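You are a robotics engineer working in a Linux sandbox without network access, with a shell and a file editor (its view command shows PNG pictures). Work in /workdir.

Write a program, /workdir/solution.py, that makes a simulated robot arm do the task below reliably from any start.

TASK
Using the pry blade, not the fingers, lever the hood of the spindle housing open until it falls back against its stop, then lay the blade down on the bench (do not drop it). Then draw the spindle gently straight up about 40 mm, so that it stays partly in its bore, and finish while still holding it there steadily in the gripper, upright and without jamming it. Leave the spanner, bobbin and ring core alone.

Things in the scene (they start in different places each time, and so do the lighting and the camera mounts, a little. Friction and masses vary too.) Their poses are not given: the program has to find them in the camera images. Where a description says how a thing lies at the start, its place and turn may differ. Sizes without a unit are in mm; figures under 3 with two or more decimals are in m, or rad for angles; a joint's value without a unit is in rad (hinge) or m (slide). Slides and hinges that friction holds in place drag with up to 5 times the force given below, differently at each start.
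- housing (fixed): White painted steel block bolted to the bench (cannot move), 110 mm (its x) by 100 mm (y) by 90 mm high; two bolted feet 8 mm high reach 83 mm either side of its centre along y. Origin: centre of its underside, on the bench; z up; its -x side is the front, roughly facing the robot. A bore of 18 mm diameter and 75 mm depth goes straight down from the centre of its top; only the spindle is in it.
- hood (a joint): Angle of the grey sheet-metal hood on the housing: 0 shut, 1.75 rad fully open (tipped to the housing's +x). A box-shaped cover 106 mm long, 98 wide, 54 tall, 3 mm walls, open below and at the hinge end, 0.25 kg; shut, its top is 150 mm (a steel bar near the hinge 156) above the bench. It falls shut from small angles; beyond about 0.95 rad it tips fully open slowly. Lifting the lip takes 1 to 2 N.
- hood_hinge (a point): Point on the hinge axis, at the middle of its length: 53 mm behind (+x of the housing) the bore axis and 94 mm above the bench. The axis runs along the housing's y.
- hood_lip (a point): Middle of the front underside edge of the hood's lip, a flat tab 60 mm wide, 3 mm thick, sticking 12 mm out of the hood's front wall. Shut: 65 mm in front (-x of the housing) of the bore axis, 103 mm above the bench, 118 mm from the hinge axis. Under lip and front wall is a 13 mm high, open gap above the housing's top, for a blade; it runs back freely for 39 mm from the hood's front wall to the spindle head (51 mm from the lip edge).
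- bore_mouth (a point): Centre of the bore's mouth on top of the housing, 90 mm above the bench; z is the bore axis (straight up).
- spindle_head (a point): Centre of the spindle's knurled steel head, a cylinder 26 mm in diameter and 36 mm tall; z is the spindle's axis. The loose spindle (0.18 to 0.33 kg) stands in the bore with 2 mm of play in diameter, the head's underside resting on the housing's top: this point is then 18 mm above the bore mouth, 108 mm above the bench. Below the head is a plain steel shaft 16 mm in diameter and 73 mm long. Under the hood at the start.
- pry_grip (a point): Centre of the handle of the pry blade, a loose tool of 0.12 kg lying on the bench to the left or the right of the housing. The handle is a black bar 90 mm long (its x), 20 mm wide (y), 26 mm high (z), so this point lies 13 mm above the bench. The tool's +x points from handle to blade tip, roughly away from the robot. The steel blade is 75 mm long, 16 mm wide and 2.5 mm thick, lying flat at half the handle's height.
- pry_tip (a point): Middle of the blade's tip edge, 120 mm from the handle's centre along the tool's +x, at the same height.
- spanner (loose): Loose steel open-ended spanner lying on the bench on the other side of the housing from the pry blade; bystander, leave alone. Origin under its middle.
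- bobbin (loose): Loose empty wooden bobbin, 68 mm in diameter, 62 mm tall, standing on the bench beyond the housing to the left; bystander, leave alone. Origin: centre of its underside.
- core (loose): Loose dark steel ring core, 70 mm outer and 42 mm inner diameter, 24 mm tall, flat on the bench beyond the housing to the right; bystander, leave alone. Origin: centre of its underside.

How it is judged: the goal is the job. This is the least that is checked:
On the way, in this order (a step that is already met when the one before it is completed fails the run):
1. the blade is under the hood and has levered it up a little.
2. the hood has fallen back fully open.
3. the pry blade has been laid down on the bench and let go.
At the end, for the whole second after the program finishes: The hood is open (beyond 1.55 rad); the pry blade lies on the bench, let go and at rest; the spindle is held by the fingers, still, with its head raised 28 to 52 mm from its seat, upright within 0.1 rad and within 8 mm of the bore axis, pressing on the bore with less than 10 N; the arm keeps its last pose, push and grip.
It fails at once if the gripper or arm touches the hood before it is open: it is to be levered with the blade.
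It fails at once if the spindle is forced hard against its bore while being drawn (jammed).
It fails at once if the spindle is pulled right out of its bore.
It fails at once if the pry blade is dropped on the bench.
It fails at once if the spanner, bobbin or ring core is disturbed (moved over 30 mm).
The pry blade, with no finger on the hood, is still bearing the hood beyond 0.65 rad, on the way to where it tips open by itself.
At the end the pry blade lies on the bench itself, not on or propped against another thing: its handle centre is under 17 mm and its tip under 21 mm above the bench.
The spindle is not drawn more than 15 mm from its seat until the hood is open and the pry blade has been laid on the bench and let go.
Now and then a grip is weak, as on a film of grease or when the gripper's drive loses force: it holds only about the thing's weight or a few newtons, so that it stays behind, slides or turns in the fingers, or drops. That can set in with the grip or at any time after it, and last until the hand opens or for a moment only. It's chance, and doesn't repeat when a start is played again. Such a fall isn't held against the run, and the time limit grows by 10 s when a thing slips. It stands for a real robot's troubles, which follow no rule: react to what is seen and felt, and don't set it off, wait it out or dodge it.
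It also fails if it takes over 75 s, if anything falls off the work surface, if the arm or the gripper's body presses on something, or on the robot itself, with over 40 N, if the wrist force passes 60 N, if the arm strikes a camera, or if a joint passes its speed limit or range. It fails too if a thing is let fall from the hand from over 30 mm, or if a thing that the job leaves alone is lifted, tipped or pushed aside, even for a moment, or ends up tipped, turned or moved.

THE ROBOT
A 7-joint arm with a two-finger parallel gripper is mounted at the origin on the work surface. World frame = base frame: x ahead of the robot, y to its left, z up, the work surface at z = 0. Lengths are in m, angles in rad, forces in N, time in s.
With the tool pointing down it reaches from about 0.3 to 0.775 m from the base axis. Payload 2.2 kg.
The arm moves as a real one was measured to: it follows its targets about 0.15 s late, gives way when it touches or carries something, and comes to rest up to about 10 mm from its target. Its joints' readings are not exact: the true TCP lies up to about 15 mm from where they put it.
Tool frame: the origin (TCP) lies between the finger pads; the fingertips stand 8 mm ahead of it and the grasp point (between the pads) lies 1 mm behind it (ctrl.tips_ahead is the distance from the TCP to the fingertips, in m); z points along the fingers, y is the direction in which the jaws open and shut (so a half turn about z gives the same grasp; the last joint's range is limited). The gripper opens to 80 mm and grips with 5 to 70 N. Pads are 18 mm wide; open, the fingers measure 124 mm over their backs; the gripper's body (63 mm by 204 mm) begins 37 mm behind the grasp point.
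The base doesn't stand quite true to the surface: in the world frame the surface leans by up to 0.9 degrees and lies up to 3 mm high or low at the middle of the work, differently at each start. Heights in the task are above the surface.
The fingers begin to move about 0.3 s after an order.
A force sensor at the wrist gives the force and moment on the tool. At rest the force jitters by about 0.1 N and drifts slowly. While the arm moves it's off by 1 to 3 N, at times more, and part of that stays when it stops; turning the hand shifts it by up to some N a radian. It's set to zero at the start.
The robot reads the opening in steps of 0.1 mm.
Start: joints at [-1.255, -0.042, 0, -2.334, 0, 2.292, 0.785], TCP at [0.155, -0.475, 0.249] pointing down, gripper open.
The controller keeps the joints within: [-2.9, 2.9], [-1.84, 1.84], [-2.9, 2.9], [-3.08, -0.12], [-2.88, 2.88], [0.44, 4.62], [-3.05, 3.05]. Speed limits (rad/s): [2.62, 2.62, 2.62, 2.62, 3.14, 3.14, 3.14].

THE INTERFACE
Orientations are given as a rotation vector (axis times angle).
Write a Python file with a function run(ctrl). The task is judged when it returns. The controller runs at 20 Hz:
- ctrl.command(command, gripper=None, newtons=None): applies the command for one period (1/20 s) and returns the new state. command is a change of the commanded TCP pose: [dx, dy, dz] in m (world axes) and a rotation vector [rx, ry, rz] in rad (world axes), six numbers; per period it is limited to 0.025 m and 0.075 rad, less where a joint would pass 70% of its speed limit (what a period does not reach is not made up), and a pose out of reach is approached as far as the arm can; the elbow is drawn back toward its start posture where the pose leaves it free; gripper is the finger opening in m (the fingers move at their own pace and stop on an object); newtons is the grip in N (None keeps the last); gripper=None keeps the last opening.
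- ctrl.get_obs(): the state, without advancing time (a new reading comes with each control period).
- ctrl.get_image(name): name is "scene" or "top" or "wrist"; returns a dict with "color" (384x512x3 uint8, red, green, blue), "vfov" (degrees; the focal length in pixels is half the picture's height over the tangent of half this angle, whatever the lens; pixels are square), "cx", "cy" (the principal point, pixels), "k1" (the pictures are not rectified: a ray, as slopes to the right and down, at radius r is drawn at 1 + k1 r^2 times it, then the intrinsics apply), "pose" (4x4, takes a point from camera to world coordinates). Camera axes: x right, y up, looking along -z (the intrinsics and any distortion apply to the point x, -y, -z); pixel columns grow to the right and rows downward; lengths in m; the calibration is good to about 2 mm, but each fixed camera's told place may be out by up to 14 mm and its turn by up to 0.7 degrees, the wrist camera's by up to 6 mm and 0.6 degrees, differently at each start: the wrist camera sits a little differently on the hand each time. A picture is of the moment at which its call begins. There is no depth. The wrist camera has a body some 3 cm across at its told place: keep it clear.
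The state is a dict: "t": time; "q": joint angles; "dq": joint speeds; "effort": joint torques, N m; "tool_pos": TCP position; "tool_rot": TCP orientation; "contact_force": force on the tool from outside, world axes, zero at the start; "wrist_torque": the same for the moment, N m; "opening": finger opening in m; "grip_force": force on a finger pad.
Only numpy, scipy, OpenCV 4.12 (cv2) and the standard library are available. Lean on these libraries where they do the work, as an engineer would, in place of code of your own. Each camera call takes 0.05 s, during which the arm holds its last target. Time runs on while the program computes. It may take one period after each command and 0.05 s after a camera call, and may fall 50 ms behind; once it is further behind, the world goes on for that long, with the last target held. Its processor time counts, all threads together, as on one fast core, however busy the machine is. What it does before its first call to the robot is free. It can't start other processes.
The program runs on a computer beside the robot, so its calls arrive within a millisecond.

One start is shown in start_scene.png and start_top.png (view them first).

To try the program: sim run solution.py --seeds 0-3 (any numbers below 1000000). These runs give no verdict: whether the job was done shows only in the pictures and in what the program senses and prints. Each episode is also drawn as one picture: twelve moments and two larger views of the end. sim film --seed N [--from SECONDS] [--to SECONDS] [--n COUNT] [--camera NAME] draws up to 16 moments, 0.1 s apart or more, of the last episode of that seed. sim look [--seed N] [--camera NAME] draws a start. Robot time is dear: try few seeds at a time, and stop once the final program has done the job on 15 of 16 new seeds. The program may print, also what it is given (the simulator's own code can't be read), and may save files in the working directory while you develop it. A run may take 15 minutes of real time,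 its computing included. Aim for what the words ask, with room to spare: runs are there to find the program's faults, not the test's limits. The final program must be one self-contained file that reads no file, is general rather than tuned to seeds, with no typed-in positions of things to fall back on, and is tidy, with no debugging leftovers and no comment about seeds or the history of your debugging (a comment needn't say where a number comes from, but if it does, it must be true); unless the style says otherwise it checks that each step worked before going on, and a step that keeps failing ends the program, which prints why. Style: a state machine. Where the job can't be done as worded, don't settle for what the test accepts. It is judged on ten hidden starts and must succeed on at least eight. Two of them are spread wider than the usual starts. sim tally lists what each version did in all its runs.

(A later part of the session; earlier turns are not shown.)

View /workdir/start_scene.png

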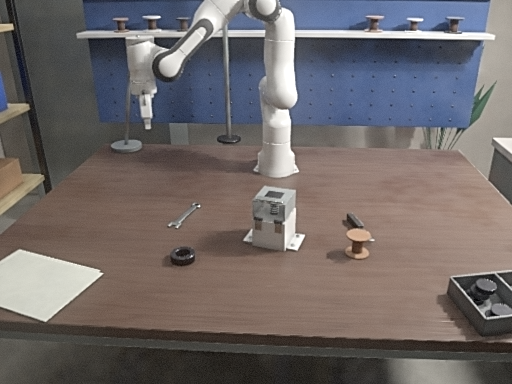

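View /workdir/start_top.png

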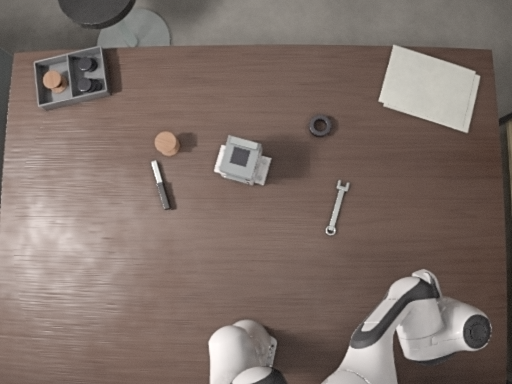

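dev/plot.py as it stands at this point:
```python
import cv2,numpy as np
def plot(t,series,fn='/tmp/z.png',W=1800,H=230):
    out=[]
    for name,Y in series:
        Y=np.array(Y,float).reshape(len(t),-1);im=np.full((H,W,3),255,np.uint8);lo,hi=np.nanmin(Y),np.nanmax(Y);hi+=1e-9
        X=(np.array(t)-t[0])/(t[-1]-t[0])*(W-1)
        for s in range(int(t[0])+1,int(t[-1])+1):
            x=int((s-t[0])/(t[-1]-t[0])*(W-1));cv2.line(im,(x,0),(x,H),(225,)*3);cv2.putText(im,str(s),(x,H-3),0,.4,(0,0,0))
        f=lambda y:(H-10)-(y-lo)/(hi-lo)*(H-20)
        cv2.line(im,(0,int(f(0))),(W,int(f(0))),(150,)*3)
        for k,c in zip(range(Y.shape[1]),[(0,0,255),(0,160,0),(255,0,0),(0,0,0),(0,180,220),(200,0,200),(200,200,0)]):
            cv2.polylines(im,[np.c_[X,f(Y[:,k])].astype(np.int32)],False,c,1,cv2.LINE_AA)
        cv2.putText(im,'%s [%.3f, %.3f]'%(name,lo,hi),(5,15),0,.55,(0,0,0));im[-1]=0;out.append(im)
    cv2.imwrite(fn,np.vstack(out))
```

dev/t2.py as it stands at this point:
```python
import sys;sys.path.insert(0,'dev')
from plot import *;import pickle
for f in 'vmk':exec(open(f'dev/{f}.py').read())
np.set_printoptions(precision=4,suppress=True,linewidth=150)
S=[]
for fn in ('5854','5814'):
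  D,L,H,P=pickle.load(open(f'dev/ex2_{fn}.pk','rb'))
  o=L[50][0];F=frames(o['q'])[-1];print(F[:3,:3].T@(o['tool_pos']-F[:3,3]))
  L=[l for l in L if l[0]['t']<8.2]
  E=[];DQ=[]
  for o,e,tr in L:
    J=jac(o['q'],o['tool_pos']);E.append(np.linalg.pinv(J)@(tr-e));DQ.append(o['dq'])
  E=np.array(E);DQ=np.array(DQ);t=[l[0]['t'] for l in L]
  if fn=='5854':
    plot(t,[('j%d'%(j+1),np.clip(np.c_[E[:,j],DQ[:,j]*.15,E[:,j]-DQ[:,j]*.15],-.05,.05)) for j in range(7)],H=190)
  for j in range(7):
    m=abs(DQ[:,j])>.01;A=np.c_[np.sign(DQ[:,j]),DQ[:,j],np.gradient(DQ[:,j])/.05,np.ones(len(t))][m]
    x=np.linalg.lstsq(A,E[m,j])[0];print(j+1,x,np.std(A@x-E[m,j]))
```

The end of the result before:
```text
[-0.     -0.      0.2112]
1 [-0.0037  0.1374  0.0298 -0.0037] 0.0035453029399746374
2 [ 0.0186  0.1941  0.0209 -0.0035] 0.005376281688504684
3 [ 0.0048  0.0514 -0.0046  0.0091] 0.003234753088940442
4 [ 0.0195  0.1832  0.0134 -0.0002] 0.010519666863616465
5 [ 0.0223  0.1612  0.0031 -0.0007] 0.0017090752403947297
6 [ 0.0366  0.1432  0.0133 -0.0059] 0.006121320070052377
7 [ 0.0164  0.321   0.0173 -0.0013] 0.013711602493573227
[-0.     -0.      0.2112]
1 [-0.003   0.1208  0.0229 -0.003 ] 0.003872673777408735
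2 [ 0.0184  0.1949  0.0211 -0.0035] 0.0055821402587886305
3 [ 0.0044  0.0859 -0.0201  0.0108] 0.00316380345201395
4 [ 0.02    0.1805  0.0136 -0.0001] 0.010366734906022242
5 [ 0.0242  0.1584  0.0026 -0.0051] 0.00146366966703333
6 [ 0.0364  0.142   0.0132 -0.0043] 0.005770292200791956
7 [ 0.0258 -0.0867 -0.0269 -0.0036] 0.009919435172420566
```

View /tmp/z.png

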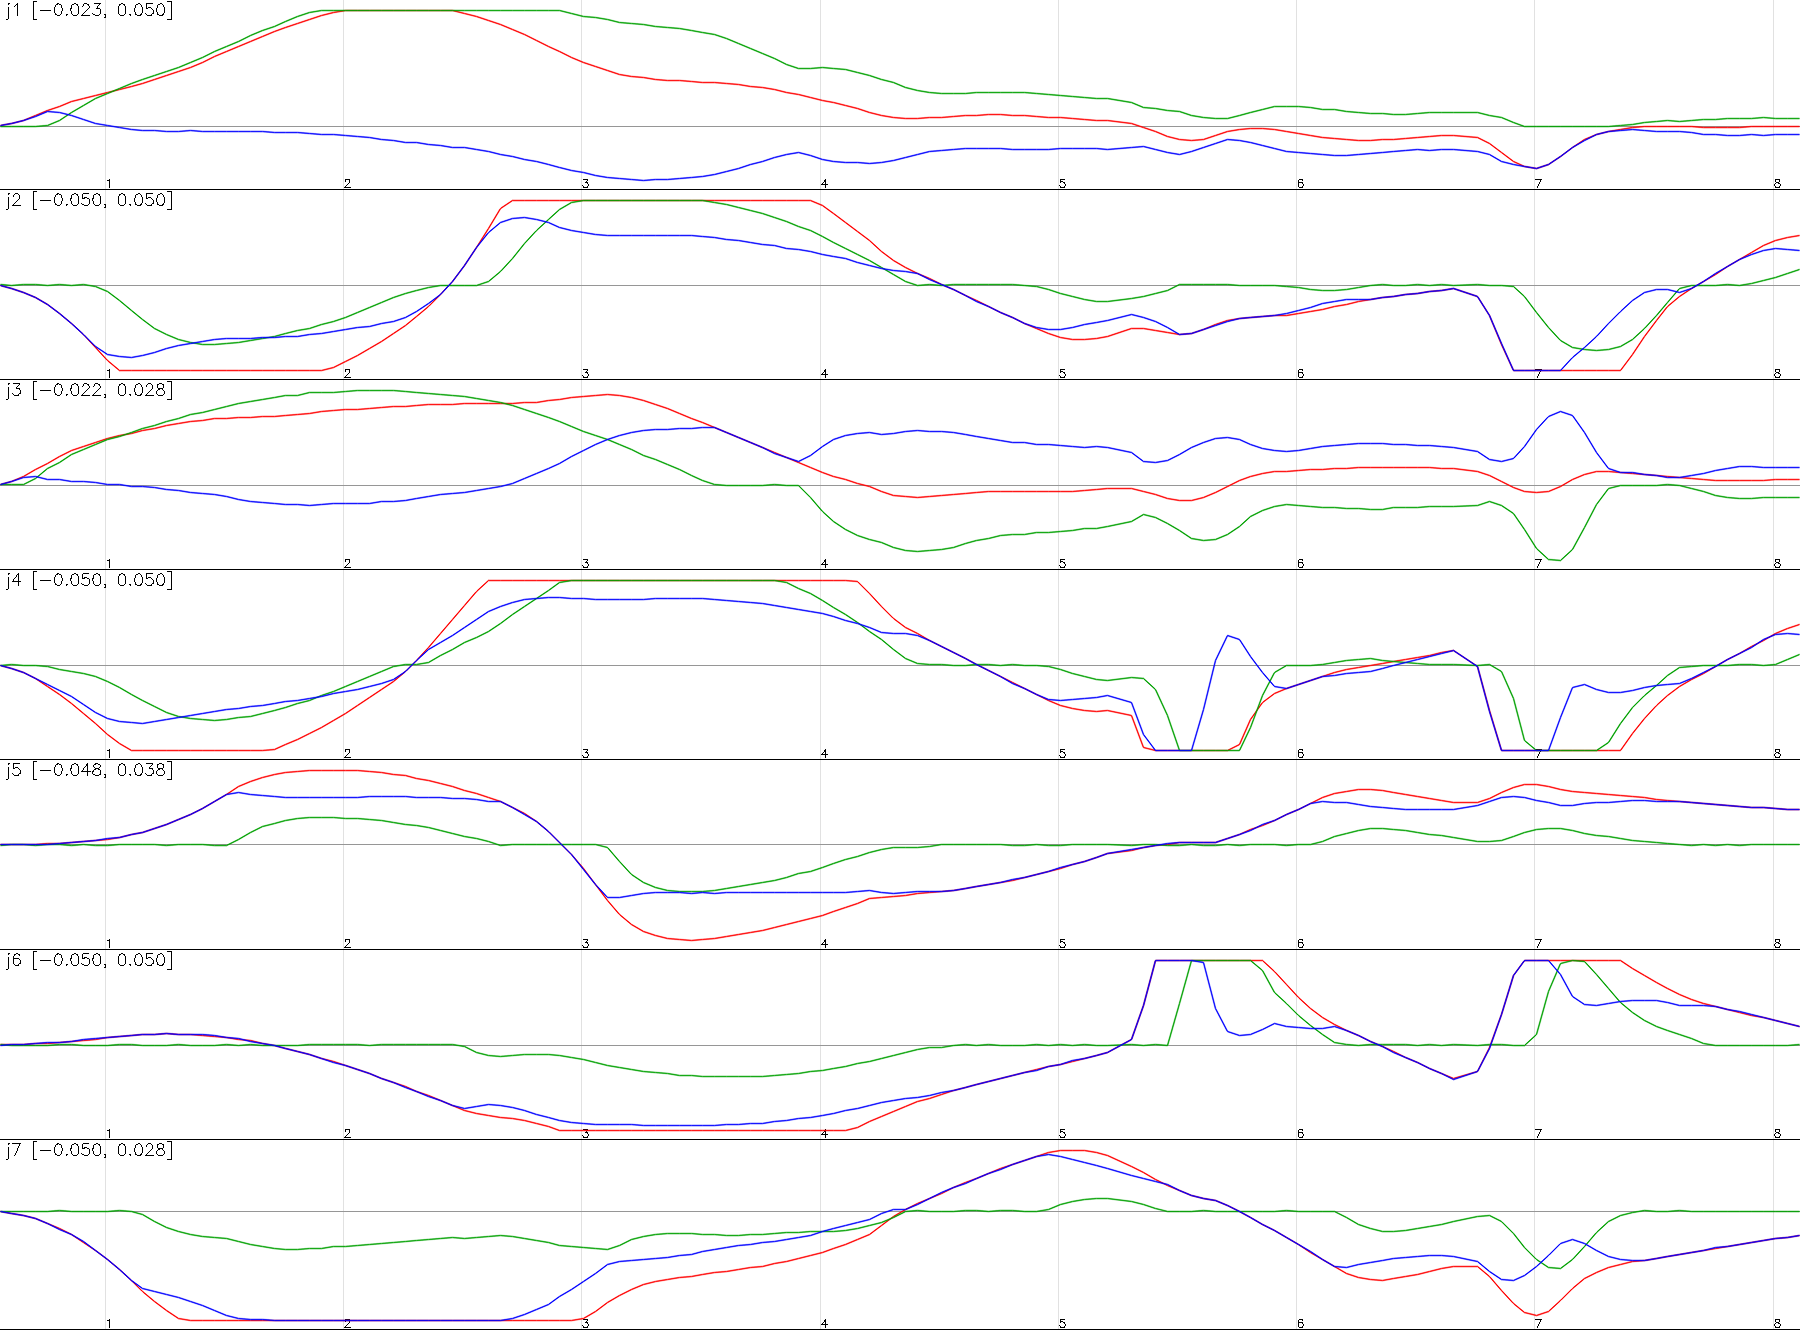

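```bash
cd /workdir; cat > dev/t3.py <<'E'
import sys;sys.path.insert(0,'dev')
from plot import *;import pickle
for f in 'vmk':exec(open(f'dev/{f}.py').read())
np.set_printoptions(precision=3,suppress=True,linewidth=150)
D,L,H,P=pickle.load(open(f'dev/ex2_5854.pk','rb'))
L=[l for l in L if l[0]['t']<8.2]
t=[l[0]['t'] for l in L]
A=[];b=[];G=[]
for o,e,tr in L:
    J=jac(o['q'],o['tool_pos']);x=tr-e;E=np.linalg.pinv(J)@x;dq=o['dq'];v=J@dq
    F=frames(o['q']);g=[]
    for k in range(1,7):
        Jk=jac(o['q'],F[k][:3,3]);Jk[:,k+1:]=0;g.append(Jk[2])
        for a in range(3):
            Jk2=jac(o['q'],F[k][:3,3]+F[k][:3,a]);Jk2[:,k+1:]=0;g.append(Jk2[2]-Jk[2])
    G.append(np.array(g).T)
    A.append(np.c_[np.diag(E),J[:3].T@x[:3],J[3:].T@x[3:],-np.diag(dq),-J[:3].T@v[:3],-J[3:].T@v[3:],np.array(g).T]);b.append(o['effort'])
A=np.array(A);b=np.array(b);x=np.linalg.lstsq(A.reshape(-1,A.shape[-1]),b.ravel(),rcond=1e-7)[0];print(x[:9],x[9:18],np.std(A@x-b,0))
gx=np.array(G)@x[18:]
plot(t,[('j%d'%(j+1),np.c_[b[:,j]-gx[:,j],(A@x)[:,j]-gx[:,j],np.clip([l[0]['dq'][j]*10 for l in L],-1,1)]) for j in range(7)],H=190)
E
python3 dev/t3.py
```

View /tmp/z.png

```text
[-49.477  46.696 -62.255   7.456  36.905  25.066   8.819 306.044   2.57 ] [-4.322  6.576 -2.896  1.892  3.498  2.898 -0.145 23.615  0.62 ] [0.506 0.443 0.514 0.383 0.168 0.177 0.104]
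```

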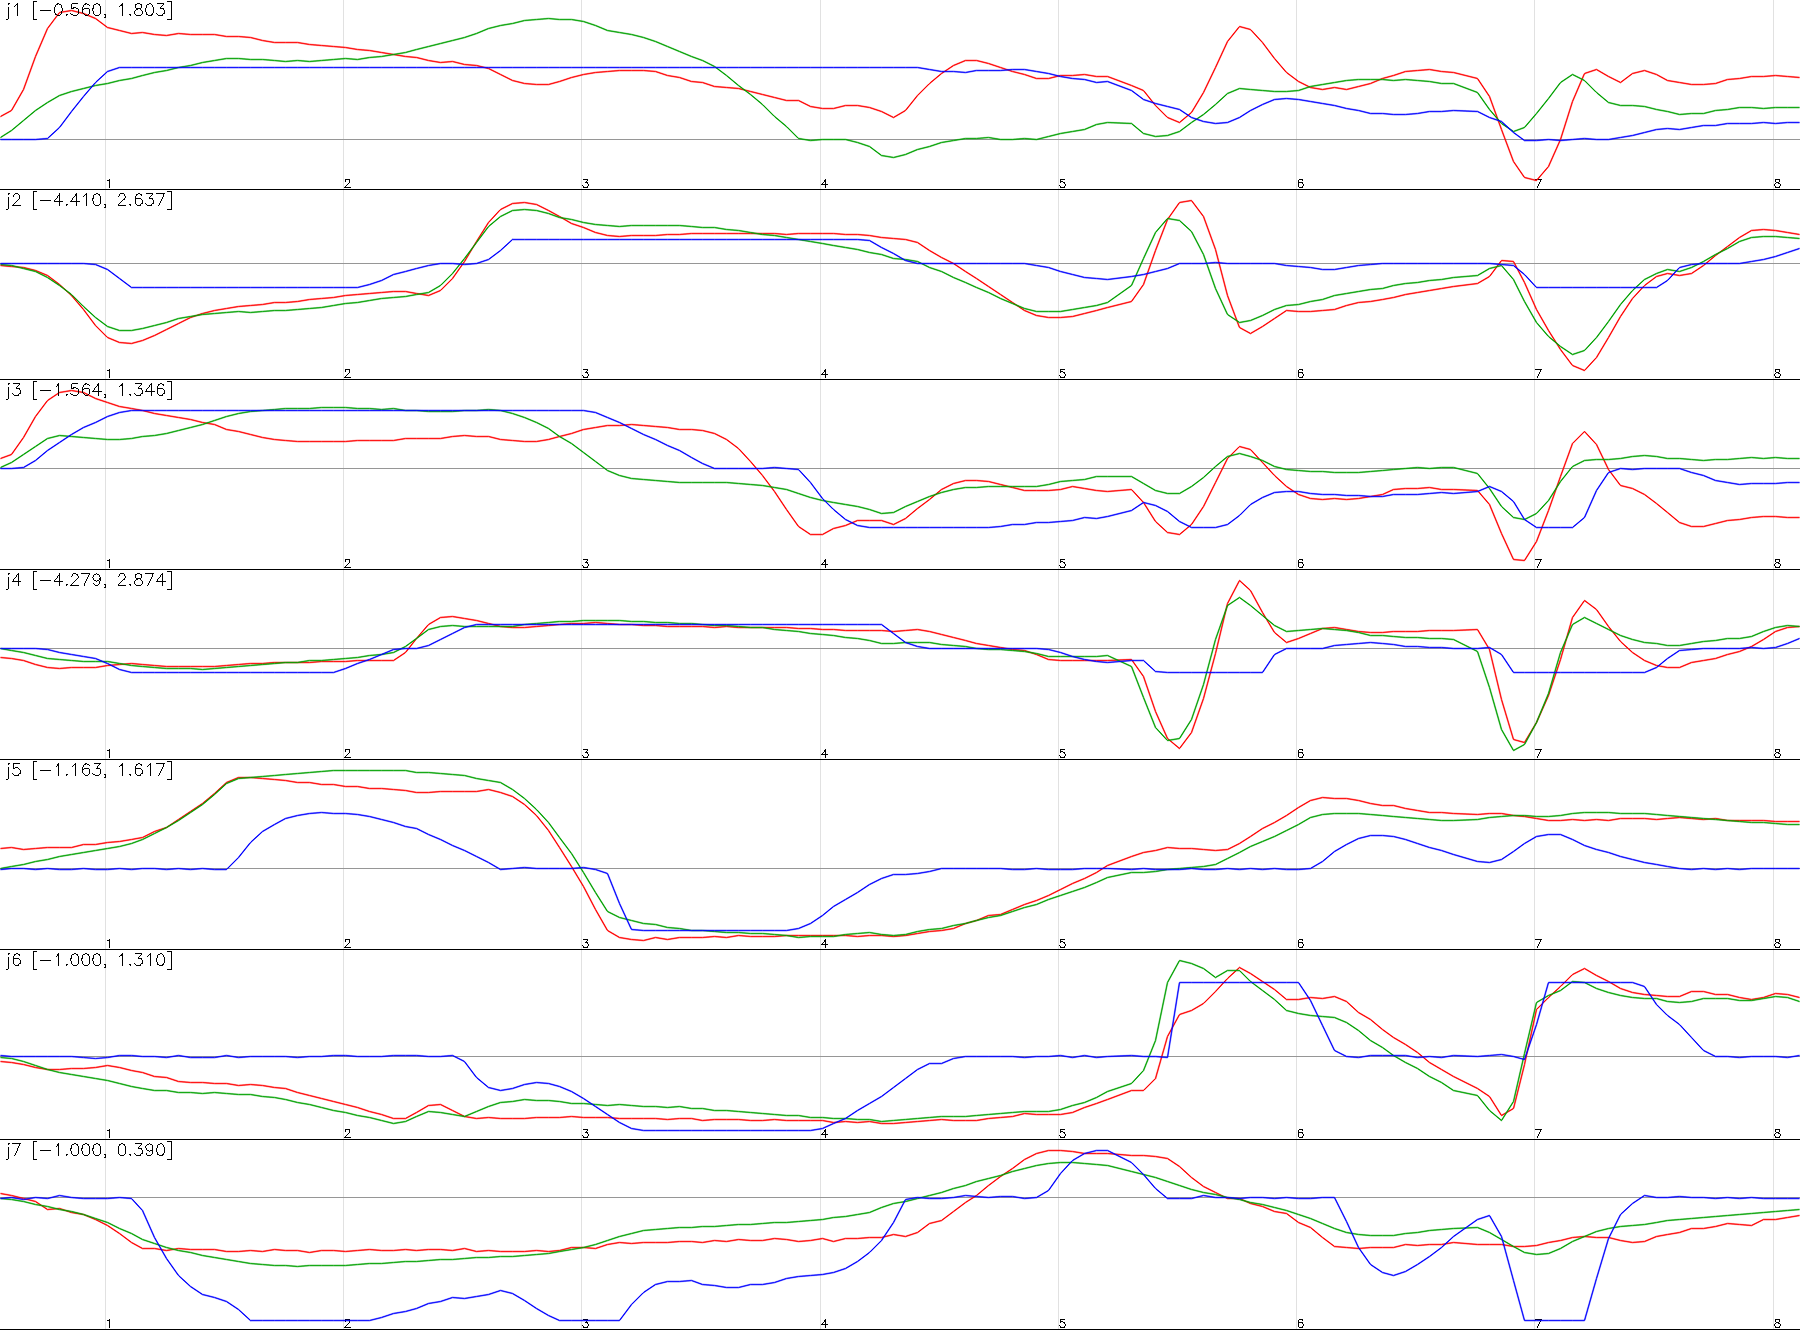

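```bash
cd /workdir; cat > dev/t3.py <<'E'
import sys;sys.path.insert(0,'dev')
from plot import *;import pickle
for f in 'vmk':exec(open(f'dev/{f}.py').read())
np.set_printoptions(precision=3,suppress=True,linewidth=150)
for fn in ('5854','5814'):
 D,L,H,P=pickle.load(open(f'dev/ex2_{fn}.pk','rb'))
 L=[l for l in L if l[0]['t']<8.2]
 t=[l[0]['t'] for l in L]
 def TT(o):
    T=np.eye(4);T[:3,:3]=Rot.from_rotvec(o['tool_rot']).as_matrix();T[:3,3]=o['tool_pos'];return T
 for lag in (0.5,1,1.5):
  A=[];b=[];G=[]
  for i in range(2,len(L)):
    o=L[i][0];X=[(L[i-k][2]-L[i-k][1])+diff(TT(L[i-k][0]),TT(o)) for k in range(3)]
    x=X[int(lag)]*(1-lag%1)+X[int(lag)+1]*(lag%1)
    J=jac(o['q'],o['tool_pos']);E=np.linalg.pinv(J)@x;dq=o['dq'];v=J@dq
    F=frames(o['q']);g=[]
    for k in range(1,7):
        Jk=jac(o['q'],F[k][:3,3]);Jk[:,k+1:]=0;g.append(Jk[2])
        for a in range(3):
            Jk2=jac(o['q'],F[k][:3,3]+F[k][:3,a]);Jk2[:,k+1:]=0;g.append(Jk2[2]-Jk[2])
    n=np.linalg.svd(J)[2][-1]*[40,30,50,25,35,25,10];n/=np.linalg.norm(n);N=np.eye(7)-np.outer(n,n)
    G.append(np.array(g).T)
    A.append(N@np.c_[np.diag(E),J[:3].T@x[:3],J[3:].T@x[3:],-np.diag(dq),-J[:3].T@v[:3],-J[3:].T@v[3:],np.array(g).T,np.eye(7)]);b.append(N@o['effort'])
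  A=np.array(A);b=np.array(b);x=np.linalg.lstsq(A.reshape(-1,A.shape[-1]),b.ravel(),rcond=1e-7)[0];print(lag,x[:9],x[9:18],np.std(A@x-b,0))
 ef=np.array([l[0]['effort'] for l in L[2:]])-np.array(G)@x[18:-7];dq=np.array([l[0]['dq'] for l in L[2:]])
 for j in range(7):
    m=abs(dq[:,j])>.01;print(j+1,np.linalg.lstsq(np.c_[np.sign(dq[:,j]),np.gradient(dq[:,j])/.05,dq[:,j],dq[:,j]*0+1][m],ef[m,j])[0])
E
python3 dev/t3.py
```

```text
0.5 [114.169  52.429 219.616  13.389  26.906  31.164  11.558 369.896   0.882] [18.21   7.147 24.302  4.368  4.205  3.512  0.349 17.26   0.386] [0.176 0.236 0.137 0.284 0.078 0.174 0.106]
1 [183.294  54.529 324.112  21.918  31.559  34.253  12.306 457.599  -1.067] [18.392  7.078 26.385  5.645  4.64   3.685  0.344 19.484  0.092] [0.195 0.216 0.152 0.219 0.085 0.168 0.126]
1.5 [244.937  56.461 389.654  30.32   35.465  35.767  12.498 527.233  -1.95 ] [15.294  6.932 23.961  6.433  4.665  3.489  0.297 14.136 -0.049] [0.236 0.28  0.184 0.28  0.122 0.193 0.141]
1 [0.425 1.839 0.591 0.425]
2 [  1.109   0.91    1.849 -98.067]
3 [0.701 1.304 0.588 0.017]
4 [  0.873   0.898   0.383 127.738]
5 [0.711 0.286 0.664 1.077]
6 [  0.833  -0.095  -0.938 147.019]
7 [ 0.384  0.055  0.141 -0.007]
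0.5 [ 93.17   50.374 215.331  14.068  23.787  29.85   12.124 372.503   2.599] [17.125  7.09  26.833  4.466  3.816  3.082  0.923 17.405  0.84 ] [0.191 0.226 0.145 0.281 0.092 0.17  0.09 ]
1 [170.465  52.81  319.463  22.281  29.227  33.738  13.084 462.279  -0.986] [19.117  7.279 28.904  5.786  4.401  3.32   0.932 19.379  0.56 ] [0.205 0.187 0.155 0.203 0.091 0.175 0.103]
1.5 [258.91   55.683 415.826  29.645  33.669  36.896  13.817 538.559  -4.126] [18.454  7.361 26.925  6.504  4.665  3.261  0.257 14.668  0.3  ] [0.229 0.227 0.172 0.261 0.119 0.201 0.112]
1 [0.26  1.864 0.326 0.26 ]
2 [  1.151   0.825   1.002 -72.85 ]
3 [ 0.711  0.579  0.915 -0.451]
4 [ 0.891  0.891  0.341 89.655]
5 [ 0.739  0.189 -0.167  0.562]
6 [  0.837  -0.097  -0.88  108.636]
7 [ 0.336 -0.048  0.495 -0.006]
```

```bash
cd /workdir; cat > dev/e.py <<'E'
from scipy.optimize import least_squares
import itertools
class Outline:
    def __init__(s,*paths,gap=.003):
        P,D,K=[],[],[]
        for k,path in enumerate(paths):
            path=np.array(path,float)/1000
            for a,b in zip(path,path[1:]):
                L=np.linalg.norm(b-a);n=max(1,int(L/gap))
                P+=[a+(b-a)*(i+.5)/n for i in range(n)];D+=[(b-a)/L]*n;K+=[k]*n
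        s.P,s.D,s.K=np.array(P),np.array(D),np.array(K)
def rect(x0,x1,w,z): return [(x0,-w,z),(x1,-w,z),(x1,w,z),(x0,w,z),(x0,-w,z)]
def nudged(T,d):
    U=np.eye(4);U[:3,:3]=Rot.from_rotvec(d[3:]).as_matrix();U[:3,3]=d[:3];return T@U
def feat(v):
    if not hasattr(v,'F'):
        c=cv2.GaussianBlur(v.rgb.astype(np.float32),(0,0),.8)
        v.F=np.dstack([c.mean(-1),2*(c[...,0]-(c[...,1]+c[...,2])/2)])
    return v.F
def trace(v,M,T):
    uv=v.project(apply(T,M.P));t=v.project(apply(T,M.P+1e-4*M.D))-uv
    n=t[:,::-1]*[1,-1]/np.linalg.norm(t,axis=1,keepdims=True)
    return uv,n,((uv>3)&(uv<[508,380])).all(1)
def search(v,M,T,grid,slack):
    F=feat(v);gx,gy=cv2.Sobel(F,-1,1,0,scale=1/8),cv2.Sobel(F,-1,0,1,scale=1/8)
    maps=[]
    for a in np.arange(4)*np.pi/4:
        c,si=float(np.cos(a)),float(np.sin(a))
        g=cv2.magnitude(*cv2.split(gx*c+gy*si))-cv2.magnitude(*cv2.split(gy*c-gx*si))
        g=np.maximum(g,0);g=g/(g+6)
        g=cv2.blur(cv2.dilate(g,np.ones((2*slack-1,)*2)),(2*slack-1,)*2);g[[0,-1]]=g[:,[0,-1]]=g.mean();maps.append(g)
    maps=np.array(maps)
    shifts=np.array(list(itertools.product(*grid[:3])))@T[:3,:3].T;best=(-1,)
    for r in itertools.product(*grid[3:]):
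        U=nudged(T,np.r_[0,0,0,r]);_,n,_=trace(v,M,U)
        b=np.round(np.arctan2(n[:,1],n[:,0])/(np.pi/4)).astype(int)%4
        uv=np.clip(v.project(apply(U,M.P)+shifts[:,None])+.5,0,[511,383]).astype(int)
        sc=maps[b,uv[...,1],uv[...,0]].mean(1);i=sc.argmax()
        if sc[i]>best[0]: U[:3,3]+=shifts[i];best=(sc[i],U)
    return best[1]
def edges(v,uv,n,reach):
    r=np.arange(-reach-1,reach+1.1,.5);F=feat(v)
    prof=sum(cv2.remap(F,(uv[:,None]+r[:,None]*n[:,None]+k*(n[:,::-1]*[1,-1])[:,None]).astype(np.float32),None,cv2.INTER_LINEAR,borderMode=cv2.BORDER_REPLICATE) for k in(-2,0,2))/3
    g=np.linalg.norm(prof[:,2:]-prof[:,:-2],axis=2);r=r[1:-1]
    peak=(g[:,1:-1]>=g[:,:-2])&(g[:,1:-1]>g[:,2:])
    i=(peak*g[:,1:-1]*np.exp(-.7*(r[1:-1]/reach)**2)).argmax(1)+1;k=np.arange(len(i))
    a,b,c=g[k,i-1],g[k,i],g[k,i+1]
    return r[i]+.25*np.clip((a-c)/np.minimum(a-2*b+c,-1e-6),-1,1),b*peak[k,i-1]
def fit(v,M,T,sigma,reaches=(6,4,2.5)):
    d=np.zeros(6);sigma=np.array(sigma)
    for reach in reaches:
        uv,n,seen=trace(v,M,nudged(T,d*sigma));off,g=edges(v,uv,n,reach);ok=seen&(g>3)
        if ok.sum()<8: return T,0.
        at,nn,P=(uv+off[:,None]*n)[ok],n[ok],M.P[ok];w=np.minimum(g[ok]/12,1)
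        miss=lambda d:((v.project(apply(nudged(T,d*sigma),P))-at)*nn).sum(1)
        def res(d):
            m=miss(d)/(reach/5);return np.r_[w*np.sign(m)*np.sqrt(np.log1p(m*m)),d]
        d=least_squares(res,d,method='lm',max_nfev=60,xtol=1e-3,ftol=1e-3).x
    return nudged(T,d*sigma),float((abs(miss(d))<1).sum()/seen.sum())
def span(r,step): return np.linspace(-r,r,2*round(r/step)+1)
def draw(v,M,T,z=2):
    c=cv2.resize(v.rgb[...,::-1],None,fx=z,fy=z,interpolation=cv2.INTER_CUBIC)
    for p in trace(v,M,T)[0]: cv2.circle(c,tuple(np.clip(((p+.5)*z-.5)*8,-1e5,1e5).astype(int).tolist()),8,(0,255,0),-1,cv2.LINE_AA,3)
    return c
E
cat > dev/t4.py <<'E'
import sys,pickle,time
for f in 'vme':exec(open(f'dev/{f}.py').read())
np.set_printoptions(precision=1,suppress=True,linewidth=150)
HOOD=Outline(rect(-53,53,49,150))
PRY=Outline([(48,-8,1.25),(120,-8,1.25),(120,8,1.25),(48,8,1.25)],[(34,-10,13),(-45,-10,13),(-45,10,13),(34,10,13)])
O=[]
for fn in ('5854','5814'):
  D,L,H,P=pickle.load(open(f'dev/ex2_{fn}.pk','rb'));P[2,3]=.013
  for k in 'abcefg':
    v=View(D[k][0]);t=time.time();o=D[k][1]
    if k=='a':print('mount',1e3*Rot.from_rotvec(o['tool_rot']).inv().apply(v.pose[:3,3]-o['tool_pos']),v.f,v.c,v.k1,(Rot.from_rotvec(o['tool_rot']).inv()*Rot.from_matrix(v.pose[:3,:3])).as_euler('xyz',True))
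    if k in'abc':
        M=HOOD;T=H
        if k=='a':T=search(v,M,T,[span(.032,.004),span(.032,.004),span(.02,.01),[0],[0],span(.12,.06)],4)
        T,q=fit(v,M,T,[.01,.01,.01,.01,.01,.05],(10,6,4,2.5));H=T
    else:
        M=PRY;T=P
        if k=='e':T=search(v,M,T,[span(.035,.005),span(.033,.003),span(.015,.015),[0],[0],span(.15,.05)],3)
        T,q=fit(v,M,T,[.01,.01,.01,.005,.01,.05]);P=T
    print(k,'%.2f q%.2f'%(time.time()-t,q),apply(T,[-.053,0,.15] if k<'d' else [0.02,0,0])*1e3,Rot.from_matrix(T[:3,:3]).as_euler('xyz',True))
    if k in 'bg':O.append(draw(v,M,T))
    if k=='b':
        g=np.mgrid[.06:-.06:-.0002,.06:-.06:-.0002].transpose(1,2,0)
        cv2.imwrite(f'/tmp/h{fn}.png',cv2.remap(v.rgb[...,::-1],v.project(apply(T,np.dstack([g,g[...,0]*0+.15]))).astype(np.float32),None,cv2.INTER_CUBIC))
cv2.imwrite('/tmp/z.png',np.vstack([np.hstack(O[:2]),np.hstack(O[2:])]))
cv2.imwrite('/tmp/y.png',np.hstack([cv2.imread(f'/tmp/h{f}.png') for f in('5854','5814')]))
E
python3 dev/t4.py
```

View /tmp/z.png

View /tmp/y.png

```text
mount [ 80.9   7.  -83.5] 332.4703951418425 [261.  195.8] 0.03166019415897116 [158.3   0.1  90. ]
a 1.43 q0.93 [548.3 -61.2 155.8] [-0.8  0.6 15.7]
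b 0.05 q0.90 [546.4 -59.5 153. ] [-1.1 -1.3 15.9]
c 0.04 q1.00 [548.  -57.1 155.1] [-1.1 -0.1 16. ]
e 0.26 q0.96 [ 508.5 -220.9   20.5] [-0.1  0.1 14.3]
f 0.03 q0.82 [ 509.  -218.7   18.6] [-0.1  0.7 14.6]
g 0.02 q0.93 [ 509.2 -217.7   16.9] [-0.2 -0.1 14.6]
mount [ 80.9   7.  -83.5] 332.4703951418425 [261.  195.8] 0.03166019415897116 [158.3   0.1  90. ]
a 0.89 q0.87 [513.5 -20.8 150.2] [ -1.2  -4.5 -13.7]
b 0.04 q0.84 [513.5 -17.8 150.2] [  0.5  -3.5 -14.5]
c 0.03 q1.00 [515.9 -17.1 153.2] [ -0.1  -1.7 -14. ]
e 0.14 q0.76 [518.6 327.9  17. ] [-0.1 -0.8 -0.6]
f 0.04 q0.87 [517.4 329.9  22.2] [-0.  -1.9 -0.2]
g 0.02 q0.96 [516.4 331.   21.7] [ 0.1 -1.8 -0. ]
```

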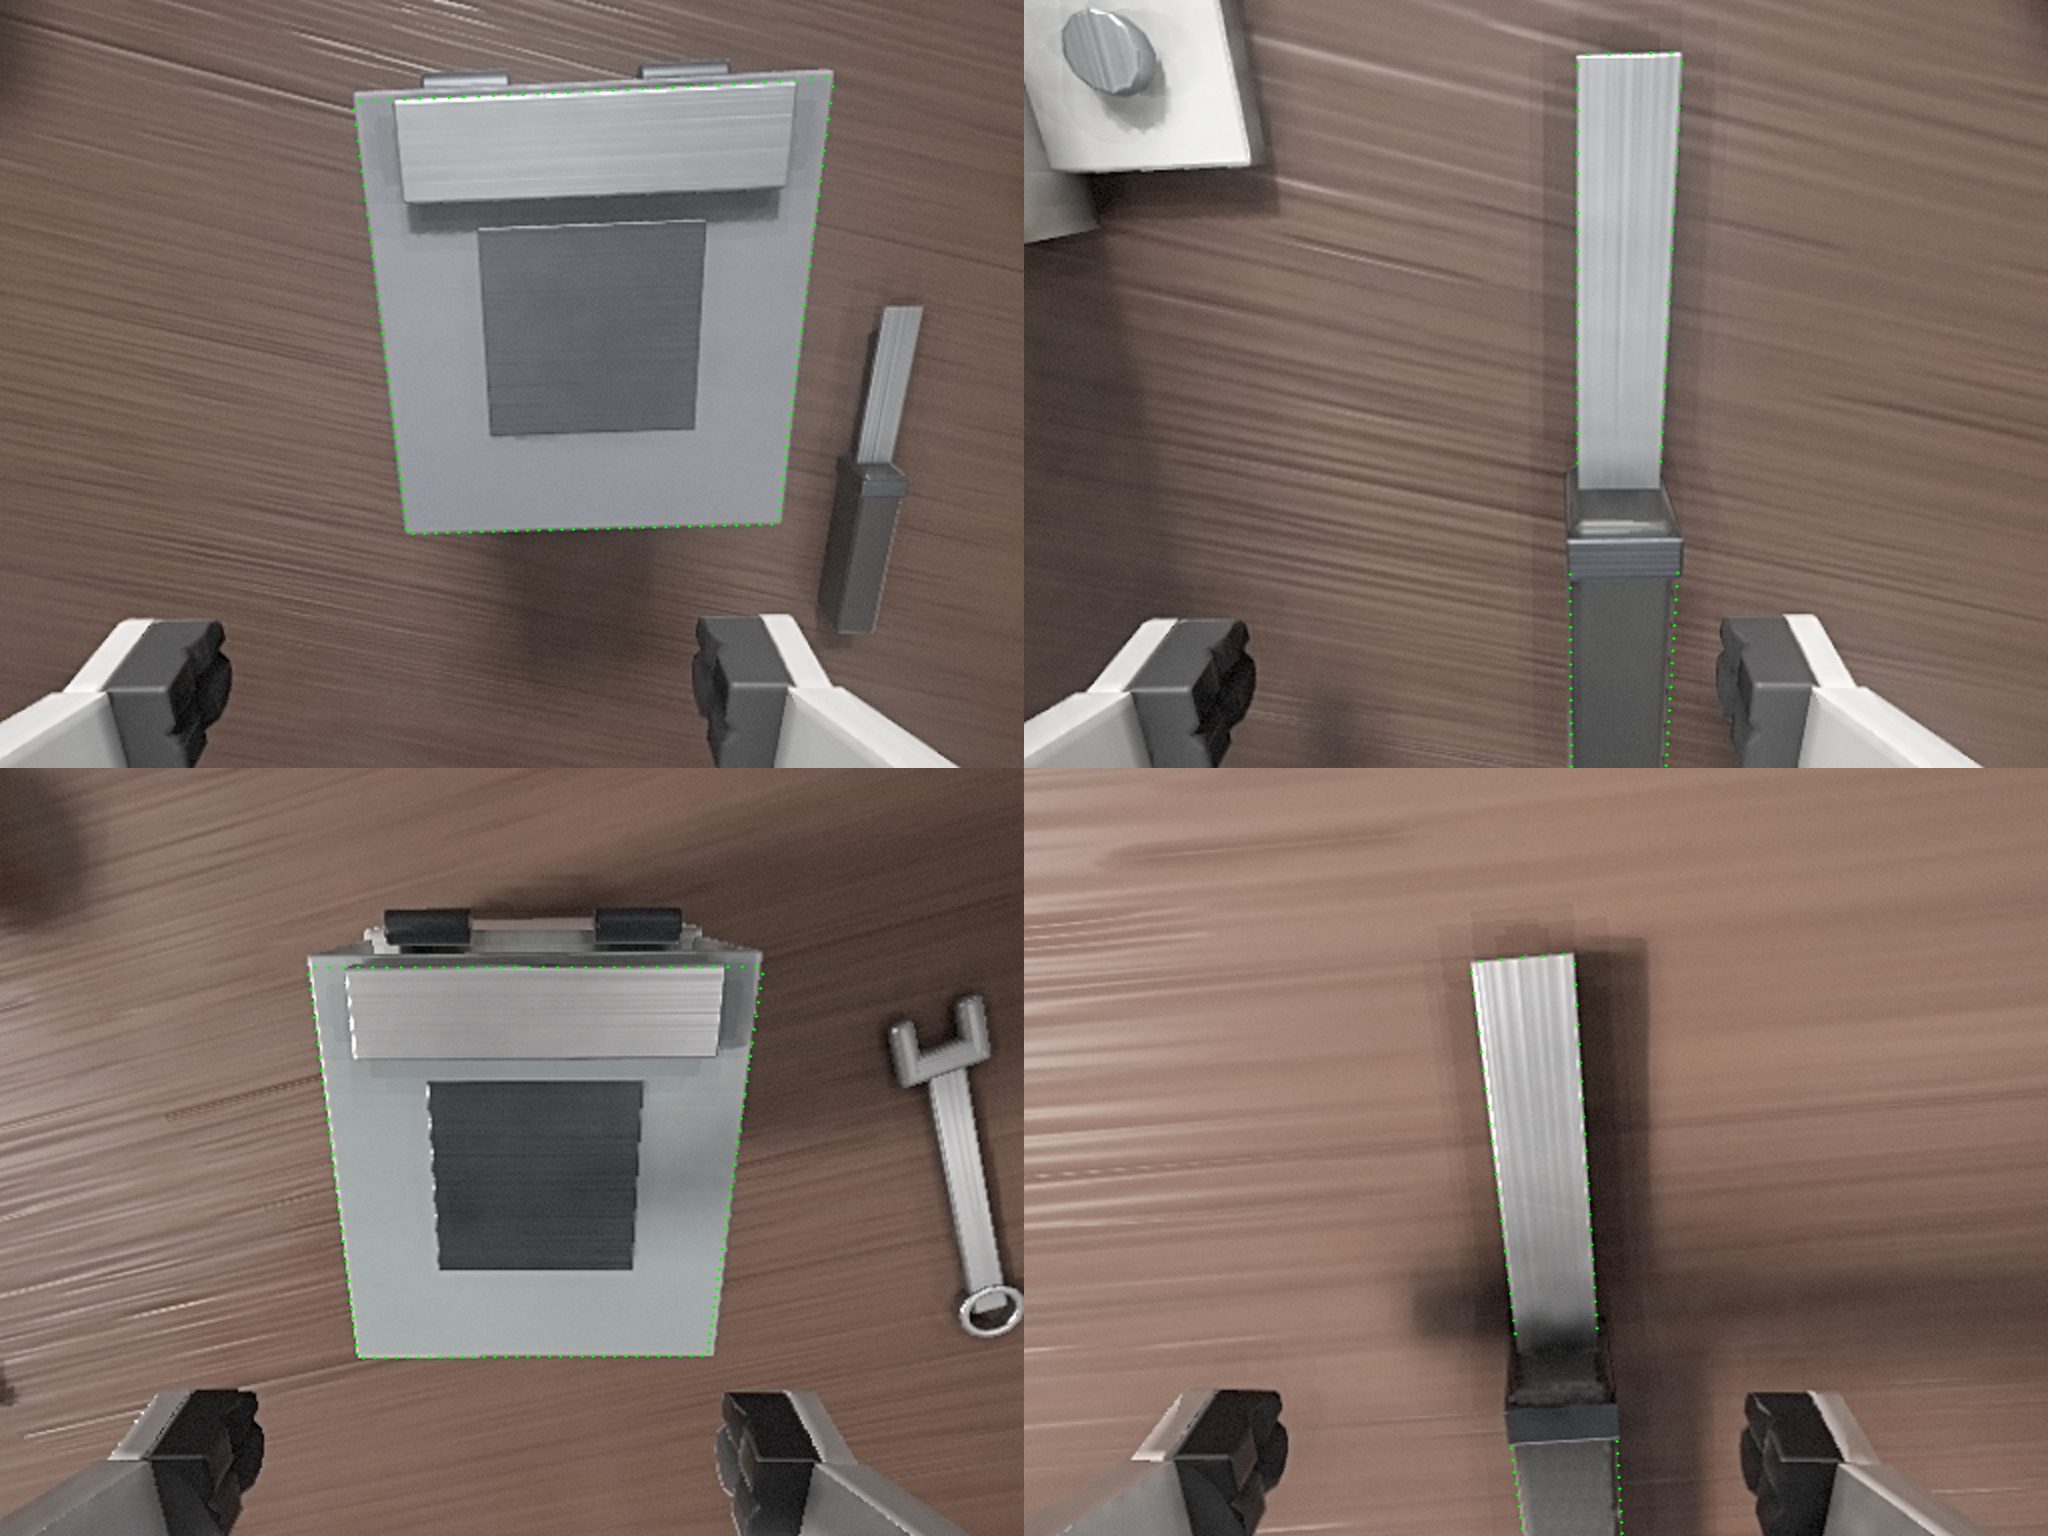

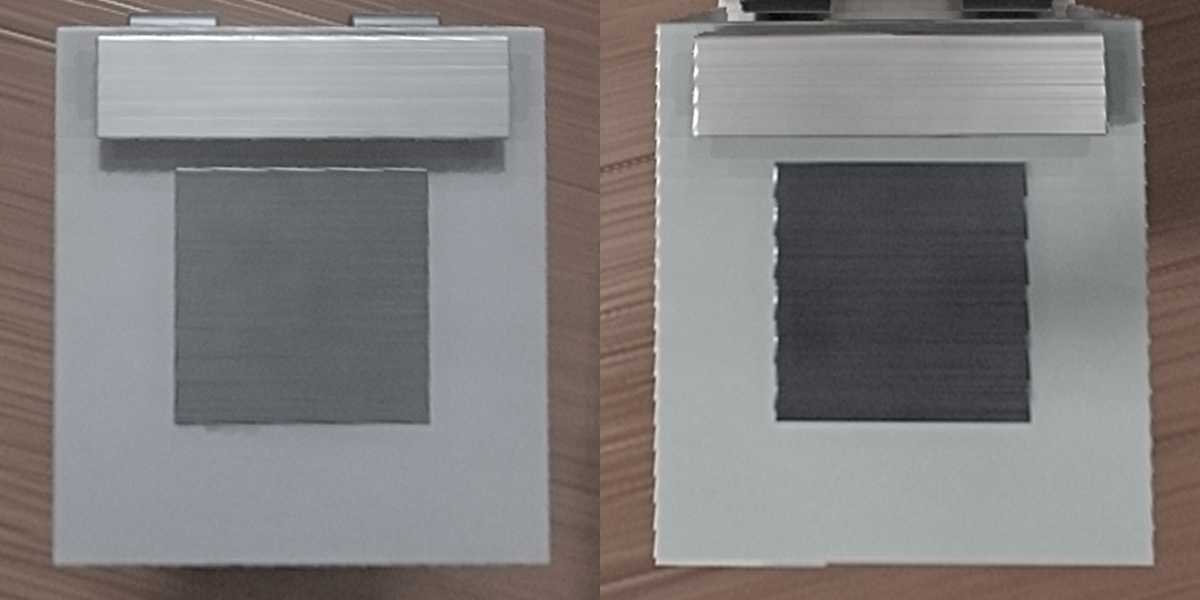

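```bash
cd /workdir; sed -i 's/^HOOD=.*/HOOD=Outline([(48,-49,150),(-53,-49,150),(-53,49,150),(48,49,150)],rect(-25,25,25,150.5),gap=.004)/; s/in .abcefg./in "abcdefg"/; s/if k in.abc.:/if k in "abcd":/; s/k<.d. /k<"e" /; s/if k in .bg./if k in "bd"/' dev/t4.py; sed -i 's/\[.01,.01,.01,.01,.01,.05\],(10/[.01,.01,.01,.02,.02,.05],(10/' dev/t4.py; python3 dev/t4.py
```

View /tmp/z.png

```text
mount [ 80.9   7.  -83.5] 332.4703951418425 [261.  195.8] 0.03166019415897116 [158.3   0.1  90. ]
a 1.75 q1.00 [548.1 -61.2 155.6] [-0.8  0.3 15.7]
b 0.03 q0.95 [548.  -59.1 155.4] [-0.8  0.2 15.9]
c 0.03 q0.84 [548.  -57.2 155.1] [-1. -0. 16.]
d 0.03 q0.92 [549.2 -55.7 152.2] [ 0.2 -0.5 16.2]
e 0.17 q0.96 [ 508.5 -220.9   20.5] [-0.1  0.1 14.3]
f 0.02 q0.82 [ 509.  -218.7   18.6] [-0.1  0.7 14.6]
g 0.02 q0.93 [ 509.2 -217.7   16.9] [-0.2 -0.1 14.6]
mount [ 80.9   7.  -83.5] 332.4703951418425 [261.  195.8] 0.03166019415897116 [158.3   0.1  90. ]
a 0.50 q0.98 [515.6 -21.2 153. ] [ -0.1  -1.  -14.4]
b 0.03 q0.97 [515.8 -19.  153.4] [  0.5  -1.  -14.1]
c 0.03 q0.96 [515.8 -17.3 153.3] [  0.9  -1.7 -14.1]
d 0.03 q1.00 [514.4 -14.  147.3] [  0.4  -1.  -13.6]
e 0.17 q0.76 [518.6 327.9  17. ] [-0.1 -0.8 -0.6]
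f 0.04 q0.87 [517.4 329.9  22.2] [-0.  -1.9 -0.2]
g 0.02 q0.96 [516.4 331.   21.7] [ 0.1 -1.8 -0. ]
```

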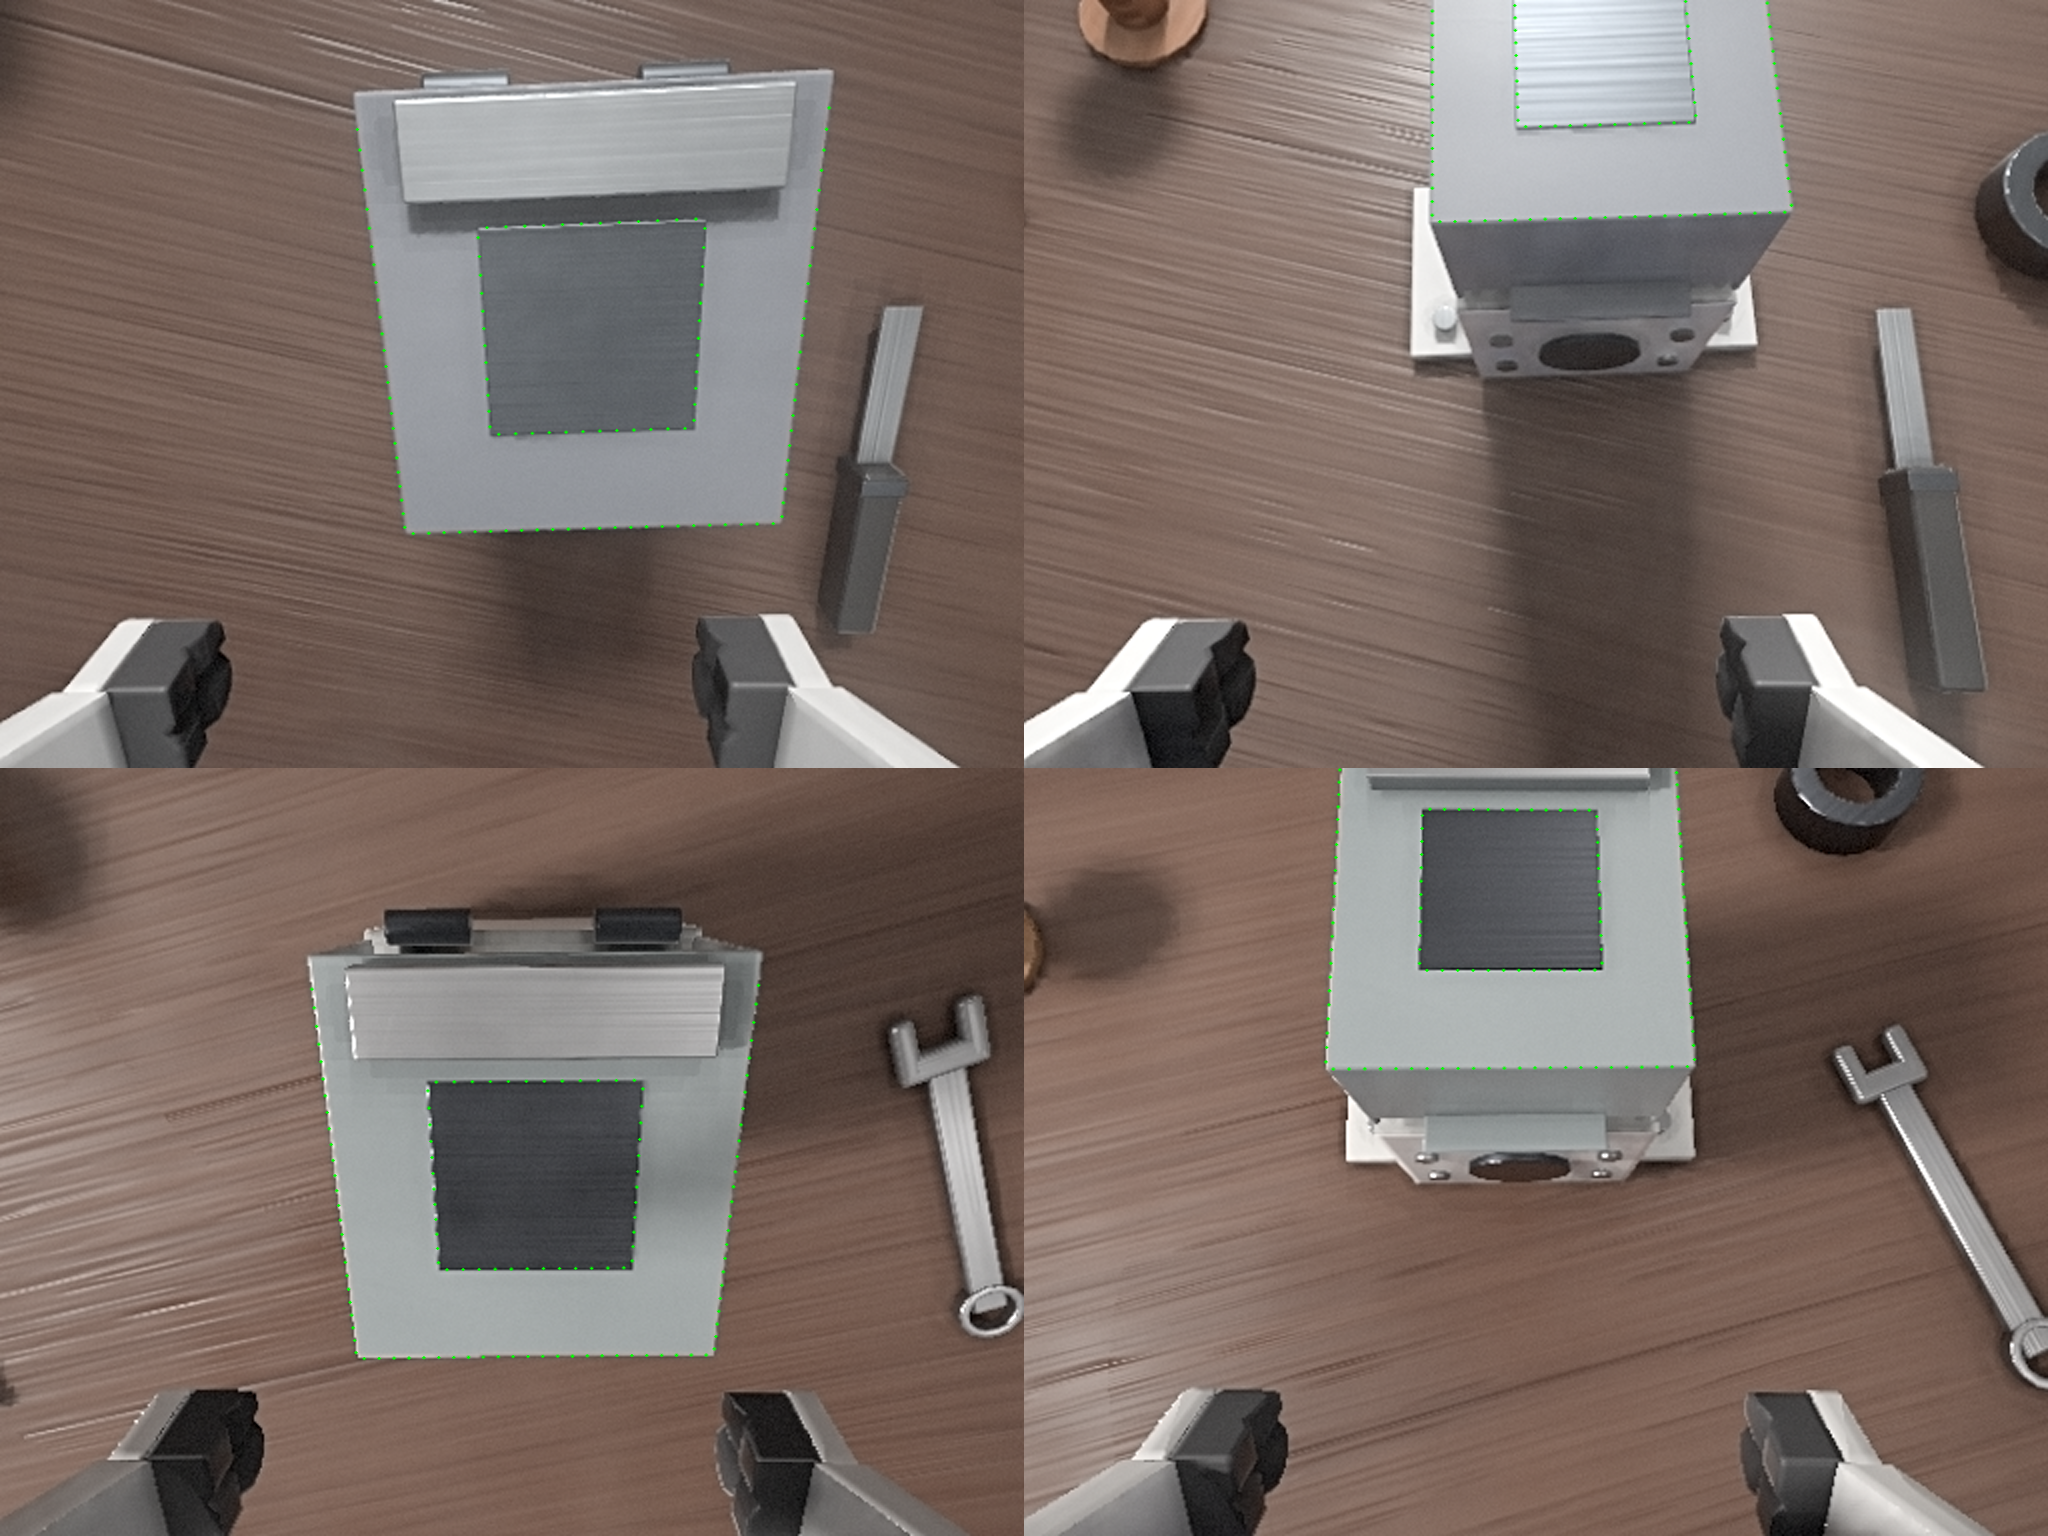

